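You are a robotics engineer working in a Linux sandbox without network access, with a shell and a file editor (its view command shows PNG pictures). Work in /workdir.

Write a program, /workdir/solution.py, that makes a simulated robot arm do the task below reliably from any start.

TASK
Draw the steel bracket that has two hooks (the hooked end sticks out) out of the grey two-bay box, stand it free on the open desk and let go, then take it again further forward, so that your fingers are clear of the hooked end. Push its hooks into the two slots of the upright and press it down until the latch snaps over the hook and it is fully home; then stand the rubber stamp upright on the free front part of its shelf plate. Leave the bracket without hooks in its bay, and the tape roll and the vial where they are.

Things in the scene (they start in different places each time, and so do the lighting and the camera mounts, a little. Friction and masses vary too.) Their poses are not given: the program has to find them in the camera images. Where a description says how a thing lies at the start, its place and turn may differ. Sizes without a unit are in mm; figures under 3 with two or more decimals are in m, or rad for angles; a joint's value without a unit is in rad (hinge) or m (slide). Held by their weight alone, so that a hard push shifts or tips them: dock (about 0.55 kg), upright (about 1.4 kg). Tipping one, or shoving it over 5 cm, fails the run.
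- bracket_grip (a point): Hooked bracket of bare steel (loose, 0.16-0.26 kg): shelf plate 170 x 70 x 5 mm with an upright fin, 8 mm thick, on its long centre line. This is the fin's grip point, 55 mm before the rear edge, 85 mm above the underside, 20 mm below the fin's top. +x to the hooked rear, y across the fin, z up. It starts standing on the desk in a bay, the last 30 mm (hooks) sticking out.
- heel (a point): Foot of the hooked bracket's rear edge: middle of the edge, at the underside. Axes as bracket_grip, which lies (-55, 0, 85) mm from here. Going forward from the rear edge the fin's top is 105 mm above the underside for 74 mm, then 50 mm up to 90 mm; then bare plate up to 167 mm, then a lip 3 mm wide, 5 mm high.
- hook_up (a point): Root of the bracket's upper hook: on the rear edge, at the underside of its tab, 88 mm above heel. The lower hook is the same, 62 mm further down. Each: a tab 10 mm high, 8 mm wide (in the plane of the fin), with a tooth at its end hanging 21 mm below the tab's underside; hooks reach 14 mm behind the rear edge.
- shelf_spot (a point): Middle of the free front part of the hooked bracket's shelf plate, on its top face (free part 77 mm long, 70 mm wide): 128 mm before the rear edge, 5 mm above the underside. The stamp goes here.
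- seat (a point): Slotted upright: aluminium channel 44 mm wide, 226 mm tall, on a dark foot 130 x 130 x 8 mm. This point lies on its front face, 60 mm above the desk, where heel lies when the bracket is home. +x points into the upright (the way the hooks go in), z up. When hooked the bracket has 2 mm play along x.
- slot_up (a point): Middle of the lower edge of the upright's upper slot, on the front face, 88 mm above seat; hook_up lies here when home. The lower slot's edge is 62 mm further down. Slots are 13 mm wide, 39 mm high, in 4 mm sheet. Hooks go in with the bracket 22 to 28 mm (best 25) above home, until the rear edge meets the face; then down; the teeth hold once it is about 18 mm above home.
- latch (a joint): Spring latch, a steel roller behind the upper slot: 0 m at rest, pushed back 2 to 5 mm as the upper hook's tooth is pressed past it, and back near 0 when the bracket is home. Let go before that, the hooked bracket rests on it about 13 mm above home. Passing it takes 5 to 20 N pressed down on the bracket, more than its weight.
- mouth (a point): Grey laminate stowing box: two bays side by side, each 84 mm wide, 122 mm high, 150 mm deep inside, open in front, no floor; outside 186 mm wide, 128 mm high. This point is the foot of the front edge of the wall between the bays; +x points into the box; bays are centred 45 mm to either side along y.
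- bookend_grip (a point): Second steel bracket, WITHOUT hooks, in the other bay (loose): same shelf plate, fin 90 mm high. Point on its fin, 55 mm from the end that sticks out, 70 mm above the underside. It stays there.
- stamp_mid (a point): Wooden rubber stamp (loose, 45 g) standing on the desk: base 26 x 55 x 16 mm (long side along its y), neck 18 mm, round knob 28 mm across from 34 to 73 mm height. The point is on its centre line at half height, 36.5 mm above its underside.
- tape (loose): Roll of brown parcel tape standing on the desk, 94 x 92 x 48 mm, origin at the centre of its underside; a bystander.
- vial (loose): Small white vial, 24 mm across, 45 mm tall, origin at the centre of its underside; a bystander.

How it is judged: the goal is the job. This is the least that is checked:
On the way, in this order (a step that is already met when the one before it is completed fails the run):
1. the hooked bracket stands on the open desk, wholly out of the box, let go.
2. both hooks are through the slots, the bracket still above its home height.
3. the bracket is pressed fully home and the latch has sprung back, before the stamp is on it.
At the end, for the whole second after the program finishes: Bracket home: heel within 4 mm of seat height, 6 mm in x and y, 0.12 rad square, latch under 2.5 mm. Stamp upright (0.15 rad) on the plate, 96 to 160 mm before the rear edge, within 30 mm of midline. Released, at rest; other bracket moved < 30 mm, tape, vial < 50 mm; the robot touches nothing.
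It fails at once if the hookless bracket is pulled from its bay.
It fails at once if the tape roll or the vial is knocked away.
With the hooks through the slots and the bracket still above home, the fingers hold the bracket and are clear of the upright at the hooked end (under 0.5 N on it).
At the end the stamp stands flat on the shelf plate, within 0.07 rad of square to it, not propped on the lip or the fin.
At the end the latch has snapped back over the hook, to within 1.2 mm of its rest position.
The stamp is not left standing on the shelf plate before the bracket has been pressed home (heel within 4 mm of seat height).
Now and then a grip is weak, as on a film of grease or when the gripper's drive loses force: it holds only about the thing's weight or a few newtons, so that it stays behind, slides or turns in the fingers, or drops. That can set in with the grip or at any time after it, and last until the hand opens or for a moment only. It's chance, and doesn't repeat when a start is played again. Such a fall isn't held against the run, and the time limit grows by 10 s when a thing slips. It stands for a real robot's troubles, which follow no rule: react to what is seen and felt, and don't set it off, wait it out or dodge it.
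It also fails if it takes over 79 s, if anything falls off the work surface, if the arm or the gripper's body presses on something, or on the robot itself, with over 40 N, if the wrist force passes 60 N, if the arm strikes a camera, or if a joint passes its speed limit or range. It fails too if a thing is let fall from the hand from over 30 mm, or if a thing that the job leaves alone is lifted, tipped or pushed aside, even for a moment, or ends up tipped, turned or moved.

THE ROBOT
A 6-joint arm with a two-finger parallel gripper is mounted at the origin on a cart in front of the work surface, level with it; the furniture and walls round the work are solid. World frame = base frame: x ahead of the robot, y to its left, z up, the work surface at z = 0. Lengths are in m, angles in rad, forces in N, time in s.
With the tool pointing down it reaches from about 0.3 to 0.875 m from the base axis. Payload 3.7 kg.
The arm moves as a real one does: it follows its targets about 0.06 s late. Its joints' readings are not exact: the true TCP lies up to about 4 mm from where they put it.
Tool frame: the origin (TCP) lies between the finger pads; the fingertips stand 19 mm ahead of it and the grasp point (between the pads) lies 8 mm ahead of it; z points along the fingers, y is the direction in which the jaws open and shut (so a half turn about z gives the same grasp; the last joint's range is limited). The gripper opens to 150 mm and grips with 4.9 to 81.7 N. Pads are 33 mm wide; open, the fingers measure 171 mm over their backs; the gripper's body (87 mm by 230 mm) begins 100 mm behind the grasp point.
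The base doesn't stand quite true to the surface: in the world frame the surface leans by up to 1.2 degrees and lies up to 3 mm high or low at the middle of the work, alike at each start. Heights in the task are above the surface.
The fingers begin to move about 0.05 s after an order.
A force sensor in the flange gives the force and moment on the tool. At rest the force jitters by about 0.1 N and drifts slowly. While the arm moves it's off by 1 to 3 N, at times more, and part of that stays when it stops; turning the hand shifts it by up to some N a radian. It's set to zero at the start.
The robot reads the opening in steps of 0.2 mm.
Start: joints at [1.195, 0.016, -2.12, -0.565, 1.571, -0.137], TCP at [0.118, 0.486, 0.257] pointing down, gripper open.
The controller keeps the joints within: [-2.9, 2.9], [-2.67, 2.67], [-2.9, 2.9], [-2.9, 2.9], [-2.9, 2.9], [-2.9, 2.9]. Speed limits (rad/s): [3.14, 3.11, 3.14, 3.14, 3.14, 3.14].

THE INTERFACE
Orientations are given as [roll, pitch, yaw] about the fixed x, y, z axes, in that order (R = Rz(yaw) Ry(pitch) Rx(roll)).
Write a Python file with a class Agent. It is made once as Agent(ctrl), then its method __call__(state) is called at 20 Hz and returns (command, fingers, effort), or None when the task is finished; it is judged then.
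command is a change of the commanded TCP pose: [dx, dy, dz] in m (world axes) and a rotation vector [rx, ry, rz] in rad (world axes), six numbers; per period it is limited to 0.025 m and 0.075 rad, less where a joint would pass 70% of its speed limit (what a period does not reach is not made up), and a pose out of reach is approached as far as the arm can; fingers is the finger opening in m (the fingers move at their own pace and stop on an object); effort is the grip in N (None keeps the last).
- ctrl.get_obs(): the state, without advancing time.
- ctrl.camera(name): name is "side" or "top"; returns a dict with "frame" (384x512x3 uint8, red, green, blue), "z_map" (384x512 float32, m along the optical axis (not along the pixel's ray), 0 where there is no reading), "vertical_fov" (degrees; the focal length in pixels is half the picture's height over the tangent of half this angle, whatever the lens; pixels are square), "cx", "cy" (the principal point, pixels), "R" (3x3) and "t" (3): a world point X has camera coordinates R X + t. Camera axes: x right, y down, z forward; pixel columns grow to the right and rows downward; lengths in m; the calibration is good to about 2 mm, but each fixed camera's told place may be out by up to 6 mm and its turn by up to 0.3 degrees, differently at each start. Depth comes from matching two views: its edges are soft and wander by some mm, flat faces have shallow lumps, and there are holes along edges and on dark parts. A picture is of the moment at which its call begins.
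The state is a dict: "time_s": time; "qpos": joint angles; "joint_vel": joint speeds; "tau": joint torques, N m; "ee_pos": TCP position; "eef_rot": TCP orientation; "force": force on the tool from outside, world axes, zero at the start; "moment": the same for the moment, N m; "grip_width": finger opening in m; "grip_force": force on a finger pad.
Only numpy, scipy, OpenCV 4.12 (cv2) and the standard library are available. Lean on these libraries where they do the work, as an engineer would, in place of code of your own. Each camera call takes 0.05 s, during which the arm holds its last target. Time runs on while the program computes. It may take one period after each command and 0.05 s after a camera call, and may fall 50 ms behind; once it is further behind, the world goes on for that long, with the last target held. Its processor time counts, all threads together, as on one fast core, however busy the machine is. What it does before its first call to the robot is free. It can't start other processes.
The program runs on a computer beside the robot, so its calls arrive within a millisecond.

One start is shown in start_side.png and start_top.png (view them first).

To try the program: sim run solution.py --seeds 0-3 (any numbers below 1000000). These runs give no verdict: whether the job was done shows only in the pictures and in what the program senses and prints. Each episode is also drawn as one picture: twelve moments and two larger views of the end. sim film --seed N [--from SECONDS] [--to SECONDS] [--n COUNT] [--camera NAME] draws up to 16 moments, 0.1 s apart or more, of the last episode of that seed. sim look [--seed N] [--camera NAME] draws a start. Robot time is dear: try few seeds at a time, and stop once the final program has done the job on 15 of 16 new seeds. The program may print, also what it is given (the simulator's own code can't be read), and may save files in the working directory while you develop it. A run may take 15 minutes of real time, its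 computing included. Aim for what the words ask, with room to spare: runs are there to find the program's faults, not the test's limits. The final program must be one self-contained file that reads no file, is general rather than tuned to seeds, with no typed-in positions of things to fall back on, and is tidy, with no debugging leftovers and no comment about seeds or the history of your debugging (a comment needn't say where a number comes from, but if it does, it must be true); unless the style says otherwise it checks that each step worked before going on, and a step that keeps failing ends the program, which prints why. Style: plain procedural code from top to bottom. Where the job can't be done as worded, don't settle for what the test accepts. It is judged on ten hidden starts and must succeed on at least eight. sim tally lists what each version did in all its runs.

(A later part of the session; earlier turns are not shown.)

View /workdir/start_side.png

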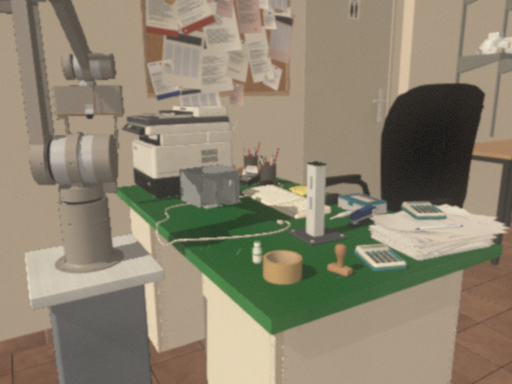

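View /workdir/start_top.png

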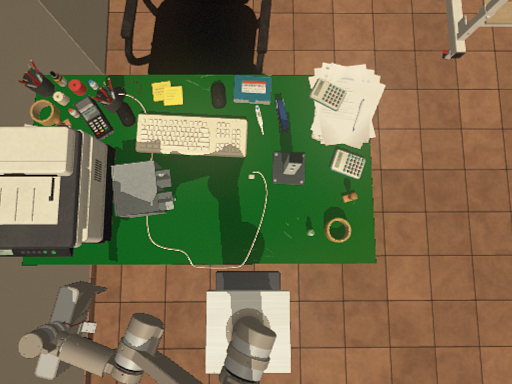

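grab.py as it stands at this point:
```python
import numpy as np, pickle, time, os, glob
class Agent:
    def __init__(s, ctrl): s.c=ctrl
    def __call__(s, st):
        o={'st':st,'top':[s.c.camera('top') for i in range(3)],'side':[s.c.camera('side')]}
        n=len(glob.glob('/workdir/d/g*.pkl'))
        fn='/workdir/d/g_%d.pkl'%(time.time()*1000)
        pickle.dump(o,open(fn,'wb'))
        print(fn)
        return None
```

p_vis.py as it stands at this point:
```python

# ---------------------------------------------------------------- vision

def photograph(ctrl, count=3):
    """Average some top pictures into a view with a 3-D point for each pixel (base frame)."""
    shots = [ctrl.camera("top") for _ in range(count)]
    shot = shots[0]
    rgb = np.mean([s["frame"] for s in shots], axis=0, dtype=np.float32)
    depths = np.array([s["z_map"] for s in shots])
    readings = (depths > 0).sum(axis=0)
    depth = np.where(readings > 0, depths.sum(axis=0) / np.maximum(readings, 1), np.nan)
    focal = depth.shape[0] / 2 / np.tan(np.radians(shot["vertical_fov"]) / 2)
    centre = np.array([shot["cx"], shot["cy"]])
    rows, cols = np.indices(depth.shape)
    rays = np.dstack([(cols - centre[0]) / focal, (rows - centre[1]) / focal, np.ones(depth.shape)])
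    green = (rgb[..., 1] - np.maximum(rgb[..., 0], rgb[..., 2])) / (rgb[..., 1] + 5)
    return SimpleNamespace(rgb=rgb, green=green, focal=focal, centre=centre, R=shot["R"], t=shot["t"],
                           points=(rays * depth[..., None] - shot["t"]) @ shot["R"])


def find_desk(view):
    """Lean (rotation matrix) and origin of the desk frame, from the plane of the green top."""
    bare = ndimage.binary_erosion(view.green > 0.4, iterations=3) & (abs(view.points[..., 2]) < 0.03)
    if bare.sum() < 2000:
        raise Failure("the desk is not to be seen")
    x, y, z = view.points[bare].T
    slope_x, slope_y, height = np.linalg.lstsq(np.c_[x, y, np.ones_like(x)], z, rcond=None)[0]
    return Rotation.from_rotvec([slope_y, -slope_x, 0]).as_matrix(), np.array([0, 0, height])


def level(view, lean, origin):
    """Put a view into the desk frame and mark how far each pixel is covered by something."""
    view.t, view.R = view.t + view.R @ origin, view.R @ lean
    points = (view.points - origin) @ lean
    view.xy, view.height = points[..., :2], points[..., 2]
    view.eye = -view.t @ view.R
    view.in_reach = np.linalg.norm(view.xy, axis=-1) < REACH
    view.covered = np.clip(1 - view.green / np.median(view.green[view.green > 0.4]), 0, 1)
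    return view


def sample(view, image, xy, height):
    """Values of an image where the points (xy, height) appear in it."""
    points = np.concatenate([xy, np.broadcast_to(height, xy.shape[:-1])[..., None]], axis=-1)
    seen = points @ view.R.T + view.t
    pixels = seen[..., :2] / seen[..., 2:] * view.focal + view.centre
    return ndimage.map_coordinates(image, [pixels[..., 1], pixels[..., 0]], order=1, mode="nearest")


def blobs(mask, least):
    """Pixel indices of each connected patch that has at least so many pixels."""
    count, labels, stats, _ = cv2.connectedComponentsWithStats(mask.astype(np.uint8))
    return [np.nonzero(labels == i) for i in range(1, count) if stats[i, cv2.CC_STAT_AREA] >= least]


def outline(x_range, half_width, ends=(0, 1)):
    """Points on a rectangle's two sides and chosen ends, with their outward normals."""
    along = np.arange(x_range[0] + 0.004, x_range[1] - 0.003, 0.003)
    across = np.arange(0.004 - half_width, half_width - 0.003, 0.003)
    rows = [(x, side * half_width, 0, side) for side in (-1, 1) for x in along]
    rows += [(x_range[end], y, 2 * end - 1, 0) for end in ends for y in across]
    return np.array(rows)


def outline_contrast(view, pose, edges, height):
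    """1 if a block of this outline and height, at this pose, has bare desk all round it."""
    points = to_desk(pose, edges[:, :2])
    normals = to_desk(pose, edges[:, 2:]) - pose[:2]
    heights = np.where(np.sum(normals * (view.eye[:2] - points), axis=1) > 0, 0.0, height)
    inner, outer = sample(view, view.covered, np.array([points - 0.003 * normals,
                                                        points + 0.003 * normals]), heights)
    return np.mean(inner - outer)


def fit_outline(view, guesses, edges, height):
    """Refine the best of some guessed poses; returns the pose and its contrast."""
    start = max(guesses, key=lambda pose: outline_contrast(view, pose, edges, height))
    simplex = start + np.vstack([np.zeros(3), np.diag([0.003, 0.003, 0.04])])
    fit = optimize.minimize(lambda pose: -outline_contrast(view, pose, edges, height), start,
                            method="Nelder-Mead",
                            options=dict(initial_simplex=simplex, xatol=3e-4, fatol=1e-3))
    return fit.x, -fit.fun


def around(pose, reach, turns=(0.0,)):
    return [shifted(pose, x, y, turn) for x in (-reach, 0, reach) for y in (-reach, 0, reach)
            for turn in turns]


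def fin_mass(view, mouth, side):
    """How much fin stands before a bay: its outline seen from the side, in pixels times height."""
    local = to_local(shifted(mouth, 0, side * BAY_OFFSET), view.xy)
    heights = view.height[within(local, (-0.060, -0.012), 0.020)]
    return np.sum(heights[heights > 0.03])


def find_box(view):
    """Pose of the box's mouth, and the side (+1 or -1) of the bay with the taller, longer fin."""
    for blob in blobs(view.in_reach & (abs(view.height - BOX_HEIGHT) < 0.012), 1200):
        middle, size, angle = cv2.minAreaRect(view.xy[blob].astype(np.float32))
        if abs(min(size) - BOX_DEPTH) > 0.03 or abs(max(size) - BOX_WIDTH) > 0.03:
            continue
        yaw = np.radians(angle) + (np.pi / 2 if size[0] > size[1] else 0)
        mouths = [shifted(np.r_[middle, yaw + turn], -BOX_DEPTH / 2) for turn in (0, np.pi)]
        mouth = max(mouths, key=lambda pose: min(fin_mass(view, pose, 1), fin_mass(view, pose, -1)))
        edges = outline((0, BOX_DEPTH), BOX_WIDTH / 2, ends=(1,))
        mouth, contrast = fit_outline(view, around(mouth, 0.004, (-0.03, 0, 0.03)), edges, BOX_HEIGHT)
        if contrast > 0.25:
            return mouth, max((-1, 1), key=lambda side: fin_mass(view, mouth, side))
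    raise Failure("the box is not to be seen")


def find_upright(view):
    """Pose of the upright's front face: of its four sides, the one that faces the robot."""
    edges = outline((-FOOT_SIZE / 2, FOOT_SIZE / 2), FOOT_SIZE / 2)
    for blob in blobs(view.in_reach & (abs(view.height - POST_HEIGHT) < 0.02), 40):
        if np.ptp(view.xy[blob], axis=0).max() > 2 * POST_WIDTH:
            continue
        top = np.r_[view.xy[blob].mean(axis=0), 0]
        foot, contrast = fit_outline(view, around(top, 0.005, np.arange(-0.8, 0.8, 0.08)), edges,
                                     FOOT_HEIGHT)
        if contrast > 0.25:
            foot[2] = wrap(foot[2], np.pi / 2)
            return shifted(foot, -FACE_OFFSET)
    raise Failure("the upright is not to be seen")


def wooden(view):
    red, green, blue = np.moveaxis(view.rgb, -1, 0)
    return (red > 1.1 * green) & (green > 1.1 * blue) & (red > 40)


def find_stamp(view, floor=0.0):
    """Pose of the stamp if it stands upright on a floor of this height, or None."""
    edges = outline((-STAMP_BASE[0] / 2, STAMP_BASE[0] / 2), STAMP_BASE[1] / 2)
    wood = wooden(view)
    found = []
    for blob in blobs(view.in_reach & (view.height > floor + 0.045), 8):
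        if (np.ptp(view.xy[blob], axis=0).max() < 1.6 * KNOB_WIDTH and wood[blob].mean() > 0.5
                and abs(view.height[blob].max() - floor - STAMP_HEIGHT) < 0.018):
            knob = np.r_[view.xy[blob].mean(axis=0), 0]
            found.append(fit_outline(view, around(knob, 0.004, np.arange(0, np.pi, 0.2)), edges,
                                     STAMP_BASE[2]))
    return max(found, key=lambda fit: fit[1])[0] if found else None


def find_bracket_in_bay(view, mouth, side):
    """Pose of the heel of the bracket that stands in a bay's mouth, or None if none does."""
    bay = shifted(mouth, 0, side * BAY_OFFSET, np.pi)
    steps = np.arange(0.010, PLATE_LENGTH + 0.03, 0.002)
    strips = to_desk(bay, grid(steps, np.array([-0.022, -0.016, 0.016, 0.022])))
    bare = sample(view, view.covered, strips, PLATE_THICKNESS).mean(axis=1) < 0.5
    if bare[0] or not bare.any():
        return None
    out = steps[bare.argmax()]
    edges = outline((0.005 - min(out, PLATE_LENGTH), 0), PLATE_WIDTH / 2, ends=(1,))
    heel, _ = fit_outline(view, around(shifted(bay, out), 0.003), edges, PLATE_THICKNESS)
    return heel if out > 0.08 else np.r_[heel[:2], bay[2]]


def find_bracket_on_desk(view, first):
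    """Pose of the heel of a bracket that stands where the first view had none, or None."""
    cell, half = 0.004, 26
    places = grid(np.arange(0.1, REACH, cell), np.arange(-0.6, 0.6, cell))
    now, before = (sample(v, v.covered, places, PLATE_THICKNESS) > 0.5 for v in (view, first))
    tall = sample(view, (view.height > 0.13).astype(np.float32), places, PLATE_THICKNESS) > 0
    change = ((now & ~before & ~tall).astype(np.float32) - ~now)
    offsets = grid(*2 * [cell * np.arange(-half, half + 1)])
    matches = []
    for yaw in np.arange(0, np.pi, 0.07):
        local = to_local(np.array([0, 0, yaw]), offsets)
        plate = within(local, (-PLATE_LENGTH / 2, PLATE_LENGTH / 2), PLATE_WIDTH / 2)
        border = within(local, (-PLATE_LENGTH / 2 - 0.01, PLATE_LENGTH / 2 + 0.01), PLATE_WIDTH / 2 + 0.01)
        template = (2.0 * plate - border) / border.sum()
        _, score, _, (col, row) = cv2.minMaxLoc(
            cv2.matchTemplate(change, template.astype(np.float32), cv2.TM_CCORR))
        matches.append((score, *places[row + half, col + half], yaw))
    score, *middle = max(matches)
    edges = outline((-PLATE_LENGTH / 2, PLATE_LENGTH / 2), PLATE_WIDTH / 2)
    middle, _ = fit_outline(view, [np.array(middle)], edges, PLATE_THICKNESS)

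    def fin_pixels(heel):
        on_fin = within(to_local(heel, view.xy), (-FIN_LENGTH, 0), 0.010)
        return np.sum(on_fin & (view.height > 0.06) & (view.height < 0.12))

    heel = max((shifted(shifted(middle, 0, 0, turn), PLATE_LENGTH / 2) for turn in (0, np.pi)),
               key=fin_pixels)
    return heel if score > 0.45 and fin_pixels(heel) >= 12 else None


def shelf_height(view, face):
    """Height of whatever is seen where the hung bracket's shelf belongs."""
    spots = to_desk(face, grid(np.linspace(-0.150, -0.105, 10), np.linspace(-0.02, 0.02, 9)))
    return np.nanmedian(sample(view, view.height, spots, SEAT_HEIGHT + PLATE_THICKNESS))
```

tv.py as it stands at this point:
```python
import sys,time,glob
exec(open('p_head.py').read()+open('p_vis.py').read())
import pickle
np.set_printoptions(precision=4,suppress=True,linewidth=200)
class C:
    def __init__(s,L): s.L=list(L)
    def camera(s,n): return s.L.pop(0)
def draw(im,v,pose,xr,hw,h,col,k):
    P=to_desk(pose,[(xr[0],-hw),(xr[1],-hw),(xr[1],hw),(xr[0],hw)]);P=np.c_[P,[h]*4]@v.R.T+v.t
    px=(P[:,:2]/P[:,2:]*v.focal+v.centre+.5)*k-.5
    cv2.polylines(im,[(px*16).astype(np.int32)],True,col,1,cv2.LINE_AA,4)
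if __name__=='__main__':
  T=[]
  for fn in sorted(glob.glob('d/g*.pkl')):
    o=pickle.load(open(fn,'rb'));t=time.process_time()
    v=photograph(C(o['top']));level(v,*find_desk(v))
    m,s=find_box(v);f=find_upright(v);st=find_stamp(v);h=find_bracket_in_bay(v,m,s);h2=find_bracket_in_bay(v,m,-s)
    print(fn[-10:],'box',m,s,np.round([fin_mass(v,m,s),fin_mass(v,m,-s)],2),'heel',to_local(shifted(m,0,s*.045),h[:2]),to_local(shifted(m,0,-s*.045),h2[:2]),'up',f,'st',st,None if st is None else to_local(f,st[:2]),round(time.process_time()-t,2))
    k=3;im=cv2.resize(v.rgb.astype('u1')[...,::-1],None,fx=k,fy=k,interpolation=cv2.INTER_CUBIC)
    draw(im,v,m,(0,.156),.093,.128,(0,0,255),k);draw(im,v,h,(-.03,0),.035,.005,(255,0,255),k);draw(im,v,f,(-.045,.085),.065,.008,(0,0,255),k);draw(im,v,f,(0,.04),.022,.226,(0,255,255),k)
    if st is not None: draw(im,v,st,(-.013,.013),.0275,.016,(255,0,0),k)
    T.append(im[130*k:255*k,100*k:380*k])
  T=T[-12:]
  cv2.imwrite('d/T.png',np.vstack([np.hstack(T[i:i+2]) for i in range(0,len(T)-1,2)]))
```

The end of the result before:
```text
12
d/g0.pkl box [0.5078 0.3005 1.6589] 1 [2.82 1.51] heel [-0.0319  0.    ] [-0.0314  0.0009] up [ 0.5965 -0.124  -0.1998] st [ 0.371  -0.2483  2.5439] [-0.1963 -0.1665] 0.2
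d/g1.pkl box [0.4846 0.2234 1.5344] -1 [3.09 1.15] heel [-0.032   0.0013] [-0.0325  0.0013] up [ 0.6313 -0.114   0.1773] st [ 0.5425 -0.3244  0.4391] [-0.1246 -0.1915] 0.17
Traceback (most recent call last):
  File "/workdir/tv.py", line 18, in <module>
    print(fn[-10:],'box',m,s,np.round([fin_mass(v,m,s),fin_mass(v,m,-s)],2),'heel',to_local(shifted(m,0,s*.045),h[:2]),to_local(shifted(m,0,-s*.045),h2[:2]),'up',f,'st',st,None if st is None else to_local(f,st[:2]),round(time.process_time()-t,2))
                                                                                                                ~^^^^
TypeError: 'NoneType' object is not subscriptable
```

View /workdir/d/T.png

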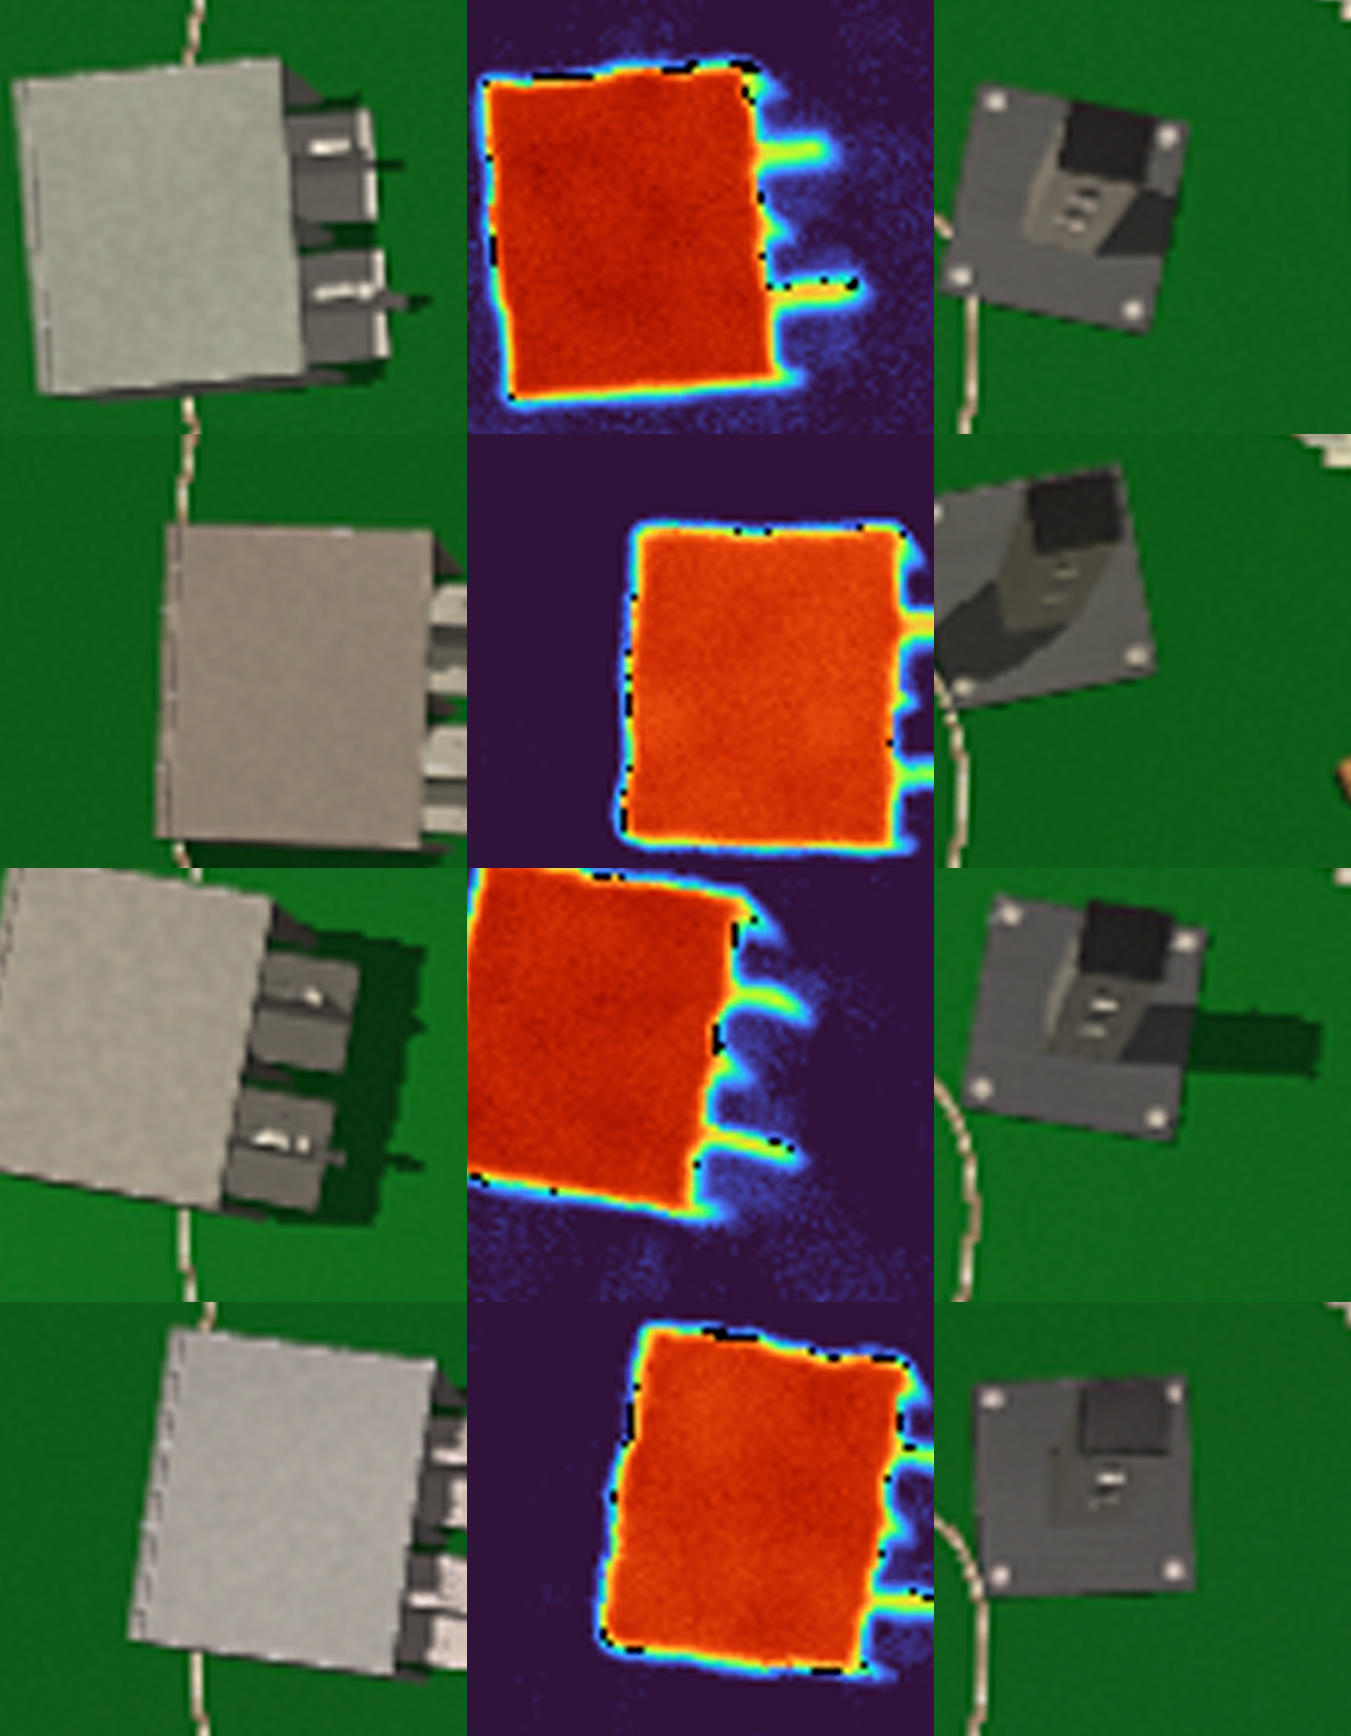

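```bash
cd /workdir; python3 - <<'E'
s=open('p_vis.py').read()
a=s.index('def fin_mass');b=s.index('def find_box')
s=s[:a]+'''def fin_mass(view, mouth, side):
    """How much of a narrow ridge stands before a bay, in pixels times height."""
    local = to_local(shifted(mouth, 0, side * BAY_OFFSET), view.xy)
    high = view.height > 0.03
    ridge, strip = (view.height[high & within(local, (-0.060, -0.012), half)].sum()
                    for half in (0.018, 0.036))
    return ridge - (strip - ridge)


'''+s[b:]
open('p_vis.py','w').write(s)
E
python3 tv.py
```

View /workdir/d/T.png

```text
d/g0.pkl box [0.5078 0.3005 1.6589] 1 [2.82 1.51] heel [-0.0319  0.    ] [-0.0314  0.0009] up [ 0.5965 -0.124  -0.1998] st [ 0.371  -0.2483  2.5439] [-0.1963 -0.1665] 0.23
d/g1.pkl box [0.4846 0.2234 1.5344] -1 [3.09 1.15] heel [-0.032   0.0013] [-0.0325  0.0013] up [ 0.6313 -0.114   0.1773] st [ 0.5425 -0.3244  0.4391] [-0.1246 -0.1915] 0.16
d/g2.pkl box [0.5262 0.3275 1.3965] 1 [1.73 1.22] heel [-0.0308  0.0008] [-0.0314  0.0008] up [ 0.6326 -0.1369 -0.1591] st [ 0.5414 -0.392   2.79  ] [-0.0497 -0.2663] 0.17
d/g3.pkl box [0.5076 0.2296 1.4357] 1 [2.05 1.22] heel [-0.0324  0.0003] [-0.0322  0.0006] up [ 0.6109 -0.1406  0.0362] st [ 0.4426 -0.3036  2.8259] [-0.1741 -0.1568] 0.17
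d/g4.pkl box [0.5252 0.2615 1.4351] -1 [2.53 0.94] heel [-0.0309  0.0008] [-0.0305 -0.0001] up [ 0.6457 -0.1547 -0.1694] st [ 0.4448 -0.2994  0.1477] [-0.1736 -0.1765] 0.15
d/g5.pkl box [0.4361 0.2878 1.3848] 1 [1.54 1.42] heel [-0.031  -0.0005] [-0.0311 -0.0004] up [ 0.6182 -0.1678 -0.0784] st [ 0.4451 -0.2136  0.2454] [-0.1691 -0.0592] 0.13
090421.pkl box [0.5413 0.306  1.5045] 1 [2.25 1.54] heel [-0.0321 -0.0003] [-0.0314 -0.0002] up [ 0.6155 -0.1996 -0.0451] st [ 0.521  -0.3373  0.0769] [-0.0882 -0.1418] 0.13
090569.pkl box [0.4902 0.2814 1.7345] -1 [2.29 1.84] heel [-0.0327 -0.    ] [-0.0331  0.0008] up [ 0.6227 -0.1273  0.1088] st [ 0.448  -0.2332  2.9835] [-0.1852 -0.0863] 0.14
090628.pkl box [0.5494 0.3072 1.518 ] 1 [2.43 1.45] heel [-0.0315 -0.0005] [-0.0314  0.0006] up [ 0.5826 -0.1076  0.1146] st [ 0.5434 -0.3861  0.3977] [-0.0708 -0.2722] 0.14
091245.pkl box [0.4522 0.2617 1.6998] -1 [2.72 0.84] heel [-0.0316  0.0005] [-0.0314  0.0005] up [ 0.658  -0.1527 -0.1042] st [ 0.3715 -0.25    2.8964] [-0.2749 -0.1266] 0.13
096860.pkl box [0.4198 0.2575 1.4238] -1 [1.33 1.01] heel [-0.0333  0.0002] [-0.0328  0.0002] up [ 0.5949 -0.2011 -0.1828] st [ 0.4095 -0.2694  0.6457] [-0.17   -0.1009] 0.15
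097000.pkl box [0.5455 0.2912 1.7055] -1 [3.54 1.77] heel [-0.0336  0.0004] [-0.0329  0.0006] up [ 0.6136 -0.2006 -0.1341] st [ 0.3641 -0.2171  2.7845] [-0.245  -0.0497] 0.14
097459.pkl box [0.4391 0.3166 1.4135] -1 [2.21 0.64] heel [-0.0322 -0.0003] [-0.0321 -0.0001] up [ 0.6402 -0.1024 -0.1302] st [ 0.3884 -0.2952  0.3234] [-0.2246 -0.2239] 0.14
099353.pkl box [0.5027 0.2881 1.371 ] -1 [2.4 1. ] heel [-0.0306 -0.    ] [-0.0306 -0.0003] up [ 0.6424 -0.1307 -0.0936] st [ 0.4058 -0.243   2.8477] [-0.2251 -0.1339] 0.14
102920.pkl box [0.5376 0.2379 1.6591] -1 [3.25 1.51] heel [-0.0321 -0.0003] [-0.0308 -0.    ] up [ 0.6095 -0.1076  0.1471] st [ 0.4834 -0.3402 -0.0227] [-0.1588 -0.2116] 0.14
103730.pkl box [0.4704 0.201  1.5108] -1 [2.31 0.75] heel [-0.0304  0.0007] [-0.0303 -0.0006] up [ 0.5968 -0.0909 -0.1806] st [ 0.4038 -0.2179 -0.0058] [-0.167  -0.1596] 0.14
104464.pkl box [0.5545 0.2971 1.7101] -1 [3.27 1.66] heel [-0.0321  0.0004] [-0.0315 -0.0002] up [ 0.6227 -0.2052 -0.053 ] st [ 0.5331 -0.3381  0.309 ] [-0.0825 -0.1375] 0.14
104921.pkl box [0.4557 0.2853 1.6123] -1 [2.48 1.02] heel [-0.0326  0.0006] [-0.0319  0.0014] up [ 0.6086 -0.1906 -0.0572] st [ 0.4098 -0.2016  2.6652] [-0.1978 -0.0223] 0.14
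```

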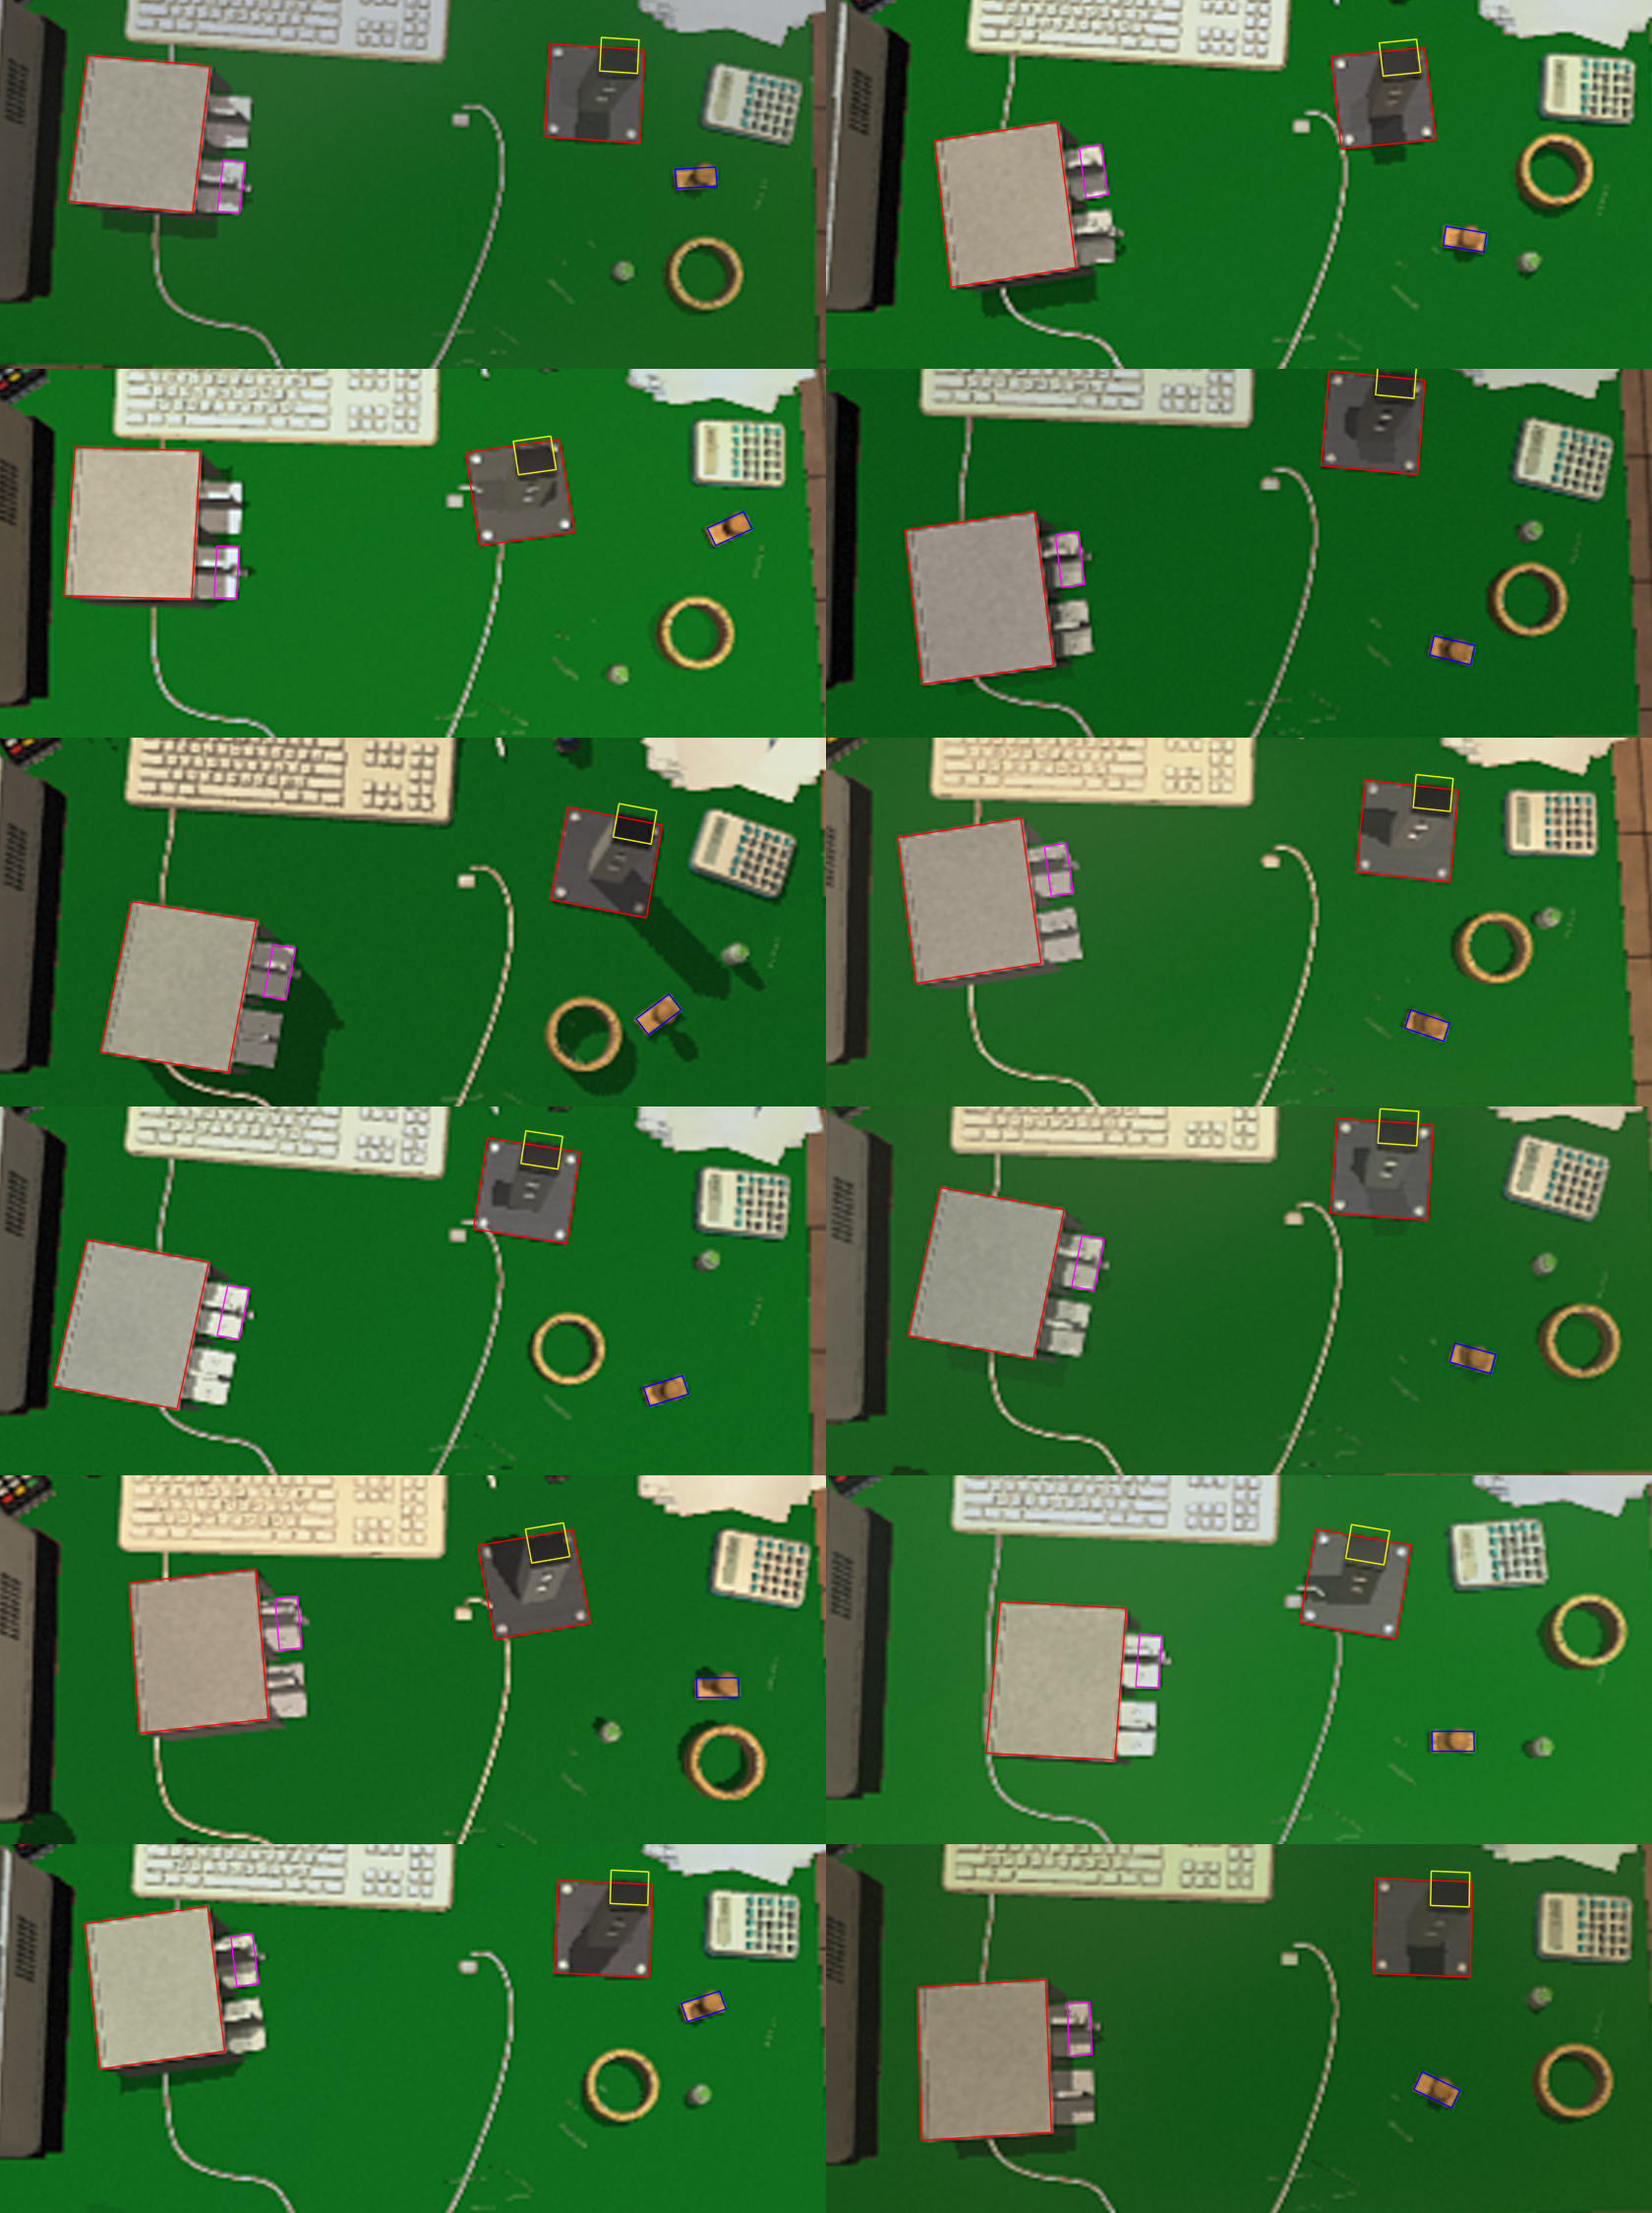

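```bash
cd /workdir; sim run grab.py --seeds 18-57 > d/grab.txt; grep -c ran d/grab.txt
python3 - <<'E'
import re,os
t=open('d/grab.txt').read()
for s,f in re.findall(r'seed (\d+): ran.*?(/workdir/d/g_\d+.pkl)',t,re.S): os.rename(f,f'd/g{s}.pkl')
E
cat > tv2.py <<'E'
exec(open('tv.py').read().split("if __name__")[0])
T=[]
for fn in sorted(glob.glob('d/g*.pkl')):
    o=pickle.load(open(fn,'rb'))
    v=photograph(C(o['top']));level(v,*find_desk(v))
    m,s=find_box(v);f=find_upright(v);st=find_stamp(v)
    r=[];ims=[]
    for side in(-1,1):
        h=find_bracket_in_bay(v,m,side)
        g=lambda ys,z:sample(v,v.covered,to_desk(h,grid(np.linspace(.005,.012,4),np.array(ys))),z).mean()
        hook=g([-.002,0,.002],.03)-g([-.016,.016],.03)
        L=to_local(h,v.xy);hh=v.height[within(L,(-.02,.02),.015)];hh=np.sort(hh[np.isfinite(hh)])[::-1]
        r.append((hook,hh[:6].mean()*1e3,fin_mass(v,m,side)))
        P=to_desk(h,grid(np.linspace(-.03,.04,100),np.linspace(-.04,.04,100)))
        ims.append(np.dstack([sample(v,v.rgb[...,k],P,.03) for k in(2,1,0)]).astype('u1'))
    r=np.array(r);d=r[1]-r[0]
    im=np.hstack(ims);im[:,-3:]=0;cv2.putText(im,'%.2f'%d[0],(70,95),0,.5,(255,255,255));T.append(im)
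    print(fn[-10:],r[:,0].round(2),r[:,1].round(),d.round(2),'AGREE' if len(set(np.sign(d)))==1 else '----',None if st is None else to_local(f,st[:2]).round(3),f.round(2))
T+= [T[0]*0]*(-len(T)%8)
cv2.imwrite('d/T.png',np.vstack([np.hstack(T[i:i+8]) for i in range(0,len(T),8)]))
E
python3 tv2.py
```

View /workdir/d/T.png

```text
40
d/g0.pkl [0.   0.78] [75. 91.] [ 0.78 16.07  1.31] AGREE [-0.196 -0.167] [ 0.6  -0.12 -0.2 ]
d/g1.pkl [0.9  0.02] [97. 72.] [ -0.88 -24.56  -1.94] AGREE [-0.125 -0.191] [ 0.63 -0.11  0.18]
d/g18.pkl [ 0.01 -0.21] [330. 329.] [-0.22 -1.46 -3.19] AGREE [-0.196 -0.098] [ 0.59 -0.15 -0.17]
d/g19.pkl [ 0.64 -0.01] [86. 71.] [ -0.65 -15.17  -0.9 ] AGREE [-0.173 -0.309] [ 0.64 -0.08 -0.17]
d/g2.pkl [-0.05  0.61] [74. 83.] [0.66 8.78 0.51] AGREE [-0.05  -0.266] [ 0.63 -0.14 -0.16]
d/g20.pkl [0.   0.92] [74. 89.] [ 0.92 14.74  0.35] AGREE [-0.16  -0.116] [ 0.6  -0.15  0.01]
d/g21.pkl [-0.04  0.71] [76. 83.] [0.75 7.01 1.49] AGREE [-0.147 -0.271] [ 0.62 -0.07 -0.17]
d/g22.pkl [0.82 0.13] [86. 69.] [ -0.69 -17.04  -1.35] AGREE [-0.208 -0.219] [ 0.63 -0.16  0.06]
d/g23.pkl [0.75 0.08] [92. 72.] [ -0.67 -20.37  -1.69] AGREE [-0.194 -0.087] [ 0.6  -0.14 -0.16]
d/g24.pkl [-0.03  0.81] [70. 78.] [0.84 8.   0.47] AGREE [-0.182 -0.128] [ 0.6  -0.09  0.  ]
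d/g25.pkl [0.02 0.84] [75. 78.] [0.82 3.56 0.51] AGREE [-0.187 -0.037] [ 0.62 -0.24 -0.04]
d/g26.pkl [ 0.69 -0.03] [87. 66.] [ -0.72 -21.34  -1.69] AGREE [-0.075 -0.158] [ 0.61 -0.21  0.08]
d/g27.pkl [0.72 0.06] [88. 64.] [ -0.66 -23.49  -1.47] AGREE [-0.137 -0.25 ] [ 0.59 -0.1  -0.07]
d/g28.pkl [0.73 0.  ] [96. 74.] [ -0.73 -21.24  -2.3 ] AGREE [-0.185 -0.111] [ 0.62 -0.09 -0.17]
d/g29.pkl [ 0.85 -0.05] [90. 69.] [ -0.9  -20.51  -1.45] AGREE [-0.214 -0.202] [ 0.6  -0.13 -0.09]
d/g3.pkl [0.02 0.9 ] [72. 85.] [ 0.88 13.02  0.83] AGREE [-0.174 -0.157] [ 0.61 -0.14  0.04]
d/g30.pkl [0.02 0.67] [78. 88.] [ 0.65 10.08  1.62] AGREE [-0.149 -0.158] [ 0.6  -0.18  0.04]
d/g31.pkl [ 0.79 -0.04] [88. 70.] [ -0.83 -18.65  -2.04] AGREE [-0.262 -0.091] [ 0.63 -0.19 -0.01]
d/g32.pkl [0.06 0.81] [78. 87.] [0.75 9.21 0.87] AGREE [-0.141 -0.179] [ 0.58 -0.07 -0.07]
d/g33.pkl [ 0.69 -0.  ] [89. 74.] [ -0.7  -15.24  -1.47] AGREE [-0.161 -0.064] [ 0.58 -0.16 -0.1 ]
d/g34.pkl [-0.03  0.79] [73. 83.] [ 0.82 10.59  0.97] AGREE [-0.146 -0.227] [ 0.6  -0.13  0.06]
d/g35.pkl [0.26 0.88] [75. 90.] [ 0.62 15.57  1.41] AGREE [-0.115 -0.22 ] [ 0.6  -0.1   0.18]
d/g36.pkl [ 0.59 -0.04] [90. 77.] [ -0.63 -12.87  -1.23] AGREE [-0.178  0.016] [ 0.58 -0.19 -0.04]
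d/g37.pkl [-0.    0.76] [70. 82.] [ 0.76 11.57  0.97] AGREE [-0.161 -0.091] [ 0.62 -0.18  0.08]
d/g38.pkl [0.5  0.04] [94. 70.] [ -0.45 -23.27  -1.66] AGREE [-0.189 -0.157] [ 0.59 -0.2   0.06]
d/g39.pkl [0.15 0.58] [75. 83.] [ 0.43  8.03 -0.11] ---- [-0.23 -0.17] [ 0.59 -0.11 -0.08]
d/g4.pkl [ 0.84 -0.03] [88. 71.] [ -0.86 -17.18  -1.59] AGREE [-0.174 -0.177] [ 0.65 -0.15 -0.17]
d/g40.pkl [-0.07  0.56] [76. 87.] [ 0.63 10.22  0.98] AGREE [-0.204 -0.105] [ 0.62 -0.15 -0.18]
d/g41.pkl [ 0.59 -0.03] [91. 74.] [ -0.62 -16.53  -1.74] AGREE [-0.196 -0.182] [ 0.66 -0.16  0.15]
d/g42.pkl [-0.04  0.65] [70. 83.] [ 0.68 12.75  0.95] AGREE [-0.279 -0.113] [ 0.63 -0.13  0.08]
d/g43.pkl [0.05 0.88] [78. 83.] [0.83 5.4  1.01] AGREE [-0.179 -0.168] [ 0.59 -0.17  0.14]
d/g44.pkl [-0.05  0.86] [70. 89.] [ 0.91 18.99  0.96] AGREE [-0.124 -0.186] [ 0.59 -0.11  0.19]
d/g45.pkl [0.77 0.  ] [93. 80.] [ -0.77 -12.53  -2.  ] AGREE [-0.068 -0.148] [ 0.59 -0.15  0.12]
d/g46.pkl [-0.05  0.96] [75. 85.] [1.02 9.82 0.68] AGREE [-0.202 -0.094] [ 0.62 -0.23  0.05]
d/g47.pkl [ 0.78 -0.04] [93. 76.] [ -0.82 -16.6   -1.85] AGREE [-0.187 -0.217] [ 0.6  -0.07 -0.16]
d/g48.pkl [-0.02  0.84] [75. 92.] [ 0.85 16.89  1.06] AGREE [-0.189 -0.148] [ 0.62 -0.19  0.08]
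d/g49.pkl [ 0.6  -0.03] [88. 73.] [ -0.64 -15.8   -1.99] AGREE [-0.221 -0.105] [ 0.6  -0.16  0.05]
d/g5.pkl [-0.03  0.76] [69. 77.] [0.79 8.18 0.12] AGREE [-0.169 -0.059] [ 0.62 -0.17 -0.08]
d/g50.pkl [ 0.78 -0.02] [84. 69.] [ -0.8  -15.26  -1.6 ] AGREE [-0.23  -0.063] [ 0.58 -0.11  0.19]
d/g51.pkl [ 0.84 -0.02] [96. 76.] [ -0.87 -20.37  -1.63] AGREE [-0.188  0.039] [ 0.61 -0.21 -0.1 ]
d/g52.pkl [0.82 0.02] [90. 65.] [ -0.8  -24.62  -1.84] AGREE [-0.185 -0.158] [ 0.62 -0.08 -0.21]
d/g53.pkl [-0.02  0.71] [79. 85.] [0.73 6.24 0.65] AGREE [-0.161 -0.28 ] [ 0.64 -0.11  0.18]
d/g54.pkl [0.77 0.03] [88. 65.] [ -0.75 -22.88  -1.45] AGREE [-0.102 -0.224] [ 0.65 -0.16  0.05]
d/g55.pkl [0.01 0.81] [77. 89.] [ 0.8  11.75  0.97] AGREE [-0.135 -0.183] [ 0.61 -0.1  -0.11]
d/g56.pkl [-0.02  0.7 ] [77. 86.] [0.72 9.   0.65] AGREE [-0.234 -0.146] [ 0.61 -0.21  0.08]
d/g57.pkl [0.1  0.76] [72. 88.] [ 0.67 15.79  1.04] AGREE [-0.262 -0.133] [ 0.63 -0.19 -0.06]
090421.pkl [0.03 0.54] [73. 88.] [ 0.51 14.88  0.71] AGREE [-0.088 -0.142] [ 0.62 -0.2  -0.05]
090569.pkl [-0.05  0.82] [81. 82.] [ 0.87  0.92 -0.45] ---- [-0.185 -0.086] [ 0.62 -0.13  0.11]
090628.pkl [-0.03  0.65] [77. 90.] [ 0.68 13.1   0.98] AGREE [-0.071 -0.272] [ 0.58 -0.11  0.11]
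091245.pkl [0.89 0.01] [89. 66.] [ -0.88 -23.66  -1.88] AGREE [-0.275 -0.127] [ 0.66 -0.15 -0.1 ]
096860.pkl [0.82 0.03] [88. 61.] [ -0.8  -26.84  -0.31] AGREE [-0.17  -0.101] [ 0.59 -0.2  -0.18]
097000.pkl [0.69 0.06] [94. 76.] [ -0.63 -17.72  -1.77] AGREE [-0.245 -0.05 ] [ 0.61 -0.2  -0.13]
097459.pkl [ 0.66 -0.06] [82. 60.] [ -0.72 -22.05  -1.56] AGREE [-0.225 -0.224] [ 0.64 -0.1  -0.13]
099353.pkl [ 0.62 -0.05] [85. 67.] [ -0.67 -17.25  -1.39] AGREE [-0.225 -0.134] [ 0.64 -0.13 -0.09]
102920.pkl [ 0.75 -0.01] [88. 78.] [ -0.77 -10.87  -1.74] AGREE [-0.159 -0.212] [ 0.61 -0.11  0.15]
103730.pkl [0.8 0. ] [87. 64.] [ -0.8  -22.33  -1.55] AGREE [-0.167 -0.16 ] [ 0.6  -0.09 -0.18]
104464.pkl [ 0.7  -0.12] [92. 76.] [ -0.81 -15.18  -1.6 ] AGREE [-0.082 -0.137] [ 0.62 -0.21 -0.05]
104921.pkl [ 0.78 -0.04] [87. 68.] [ -0.82 -19.89  -1.46] AGREE [-0.198 -0.022] [ 0.61 -0.19 -0.06]
```

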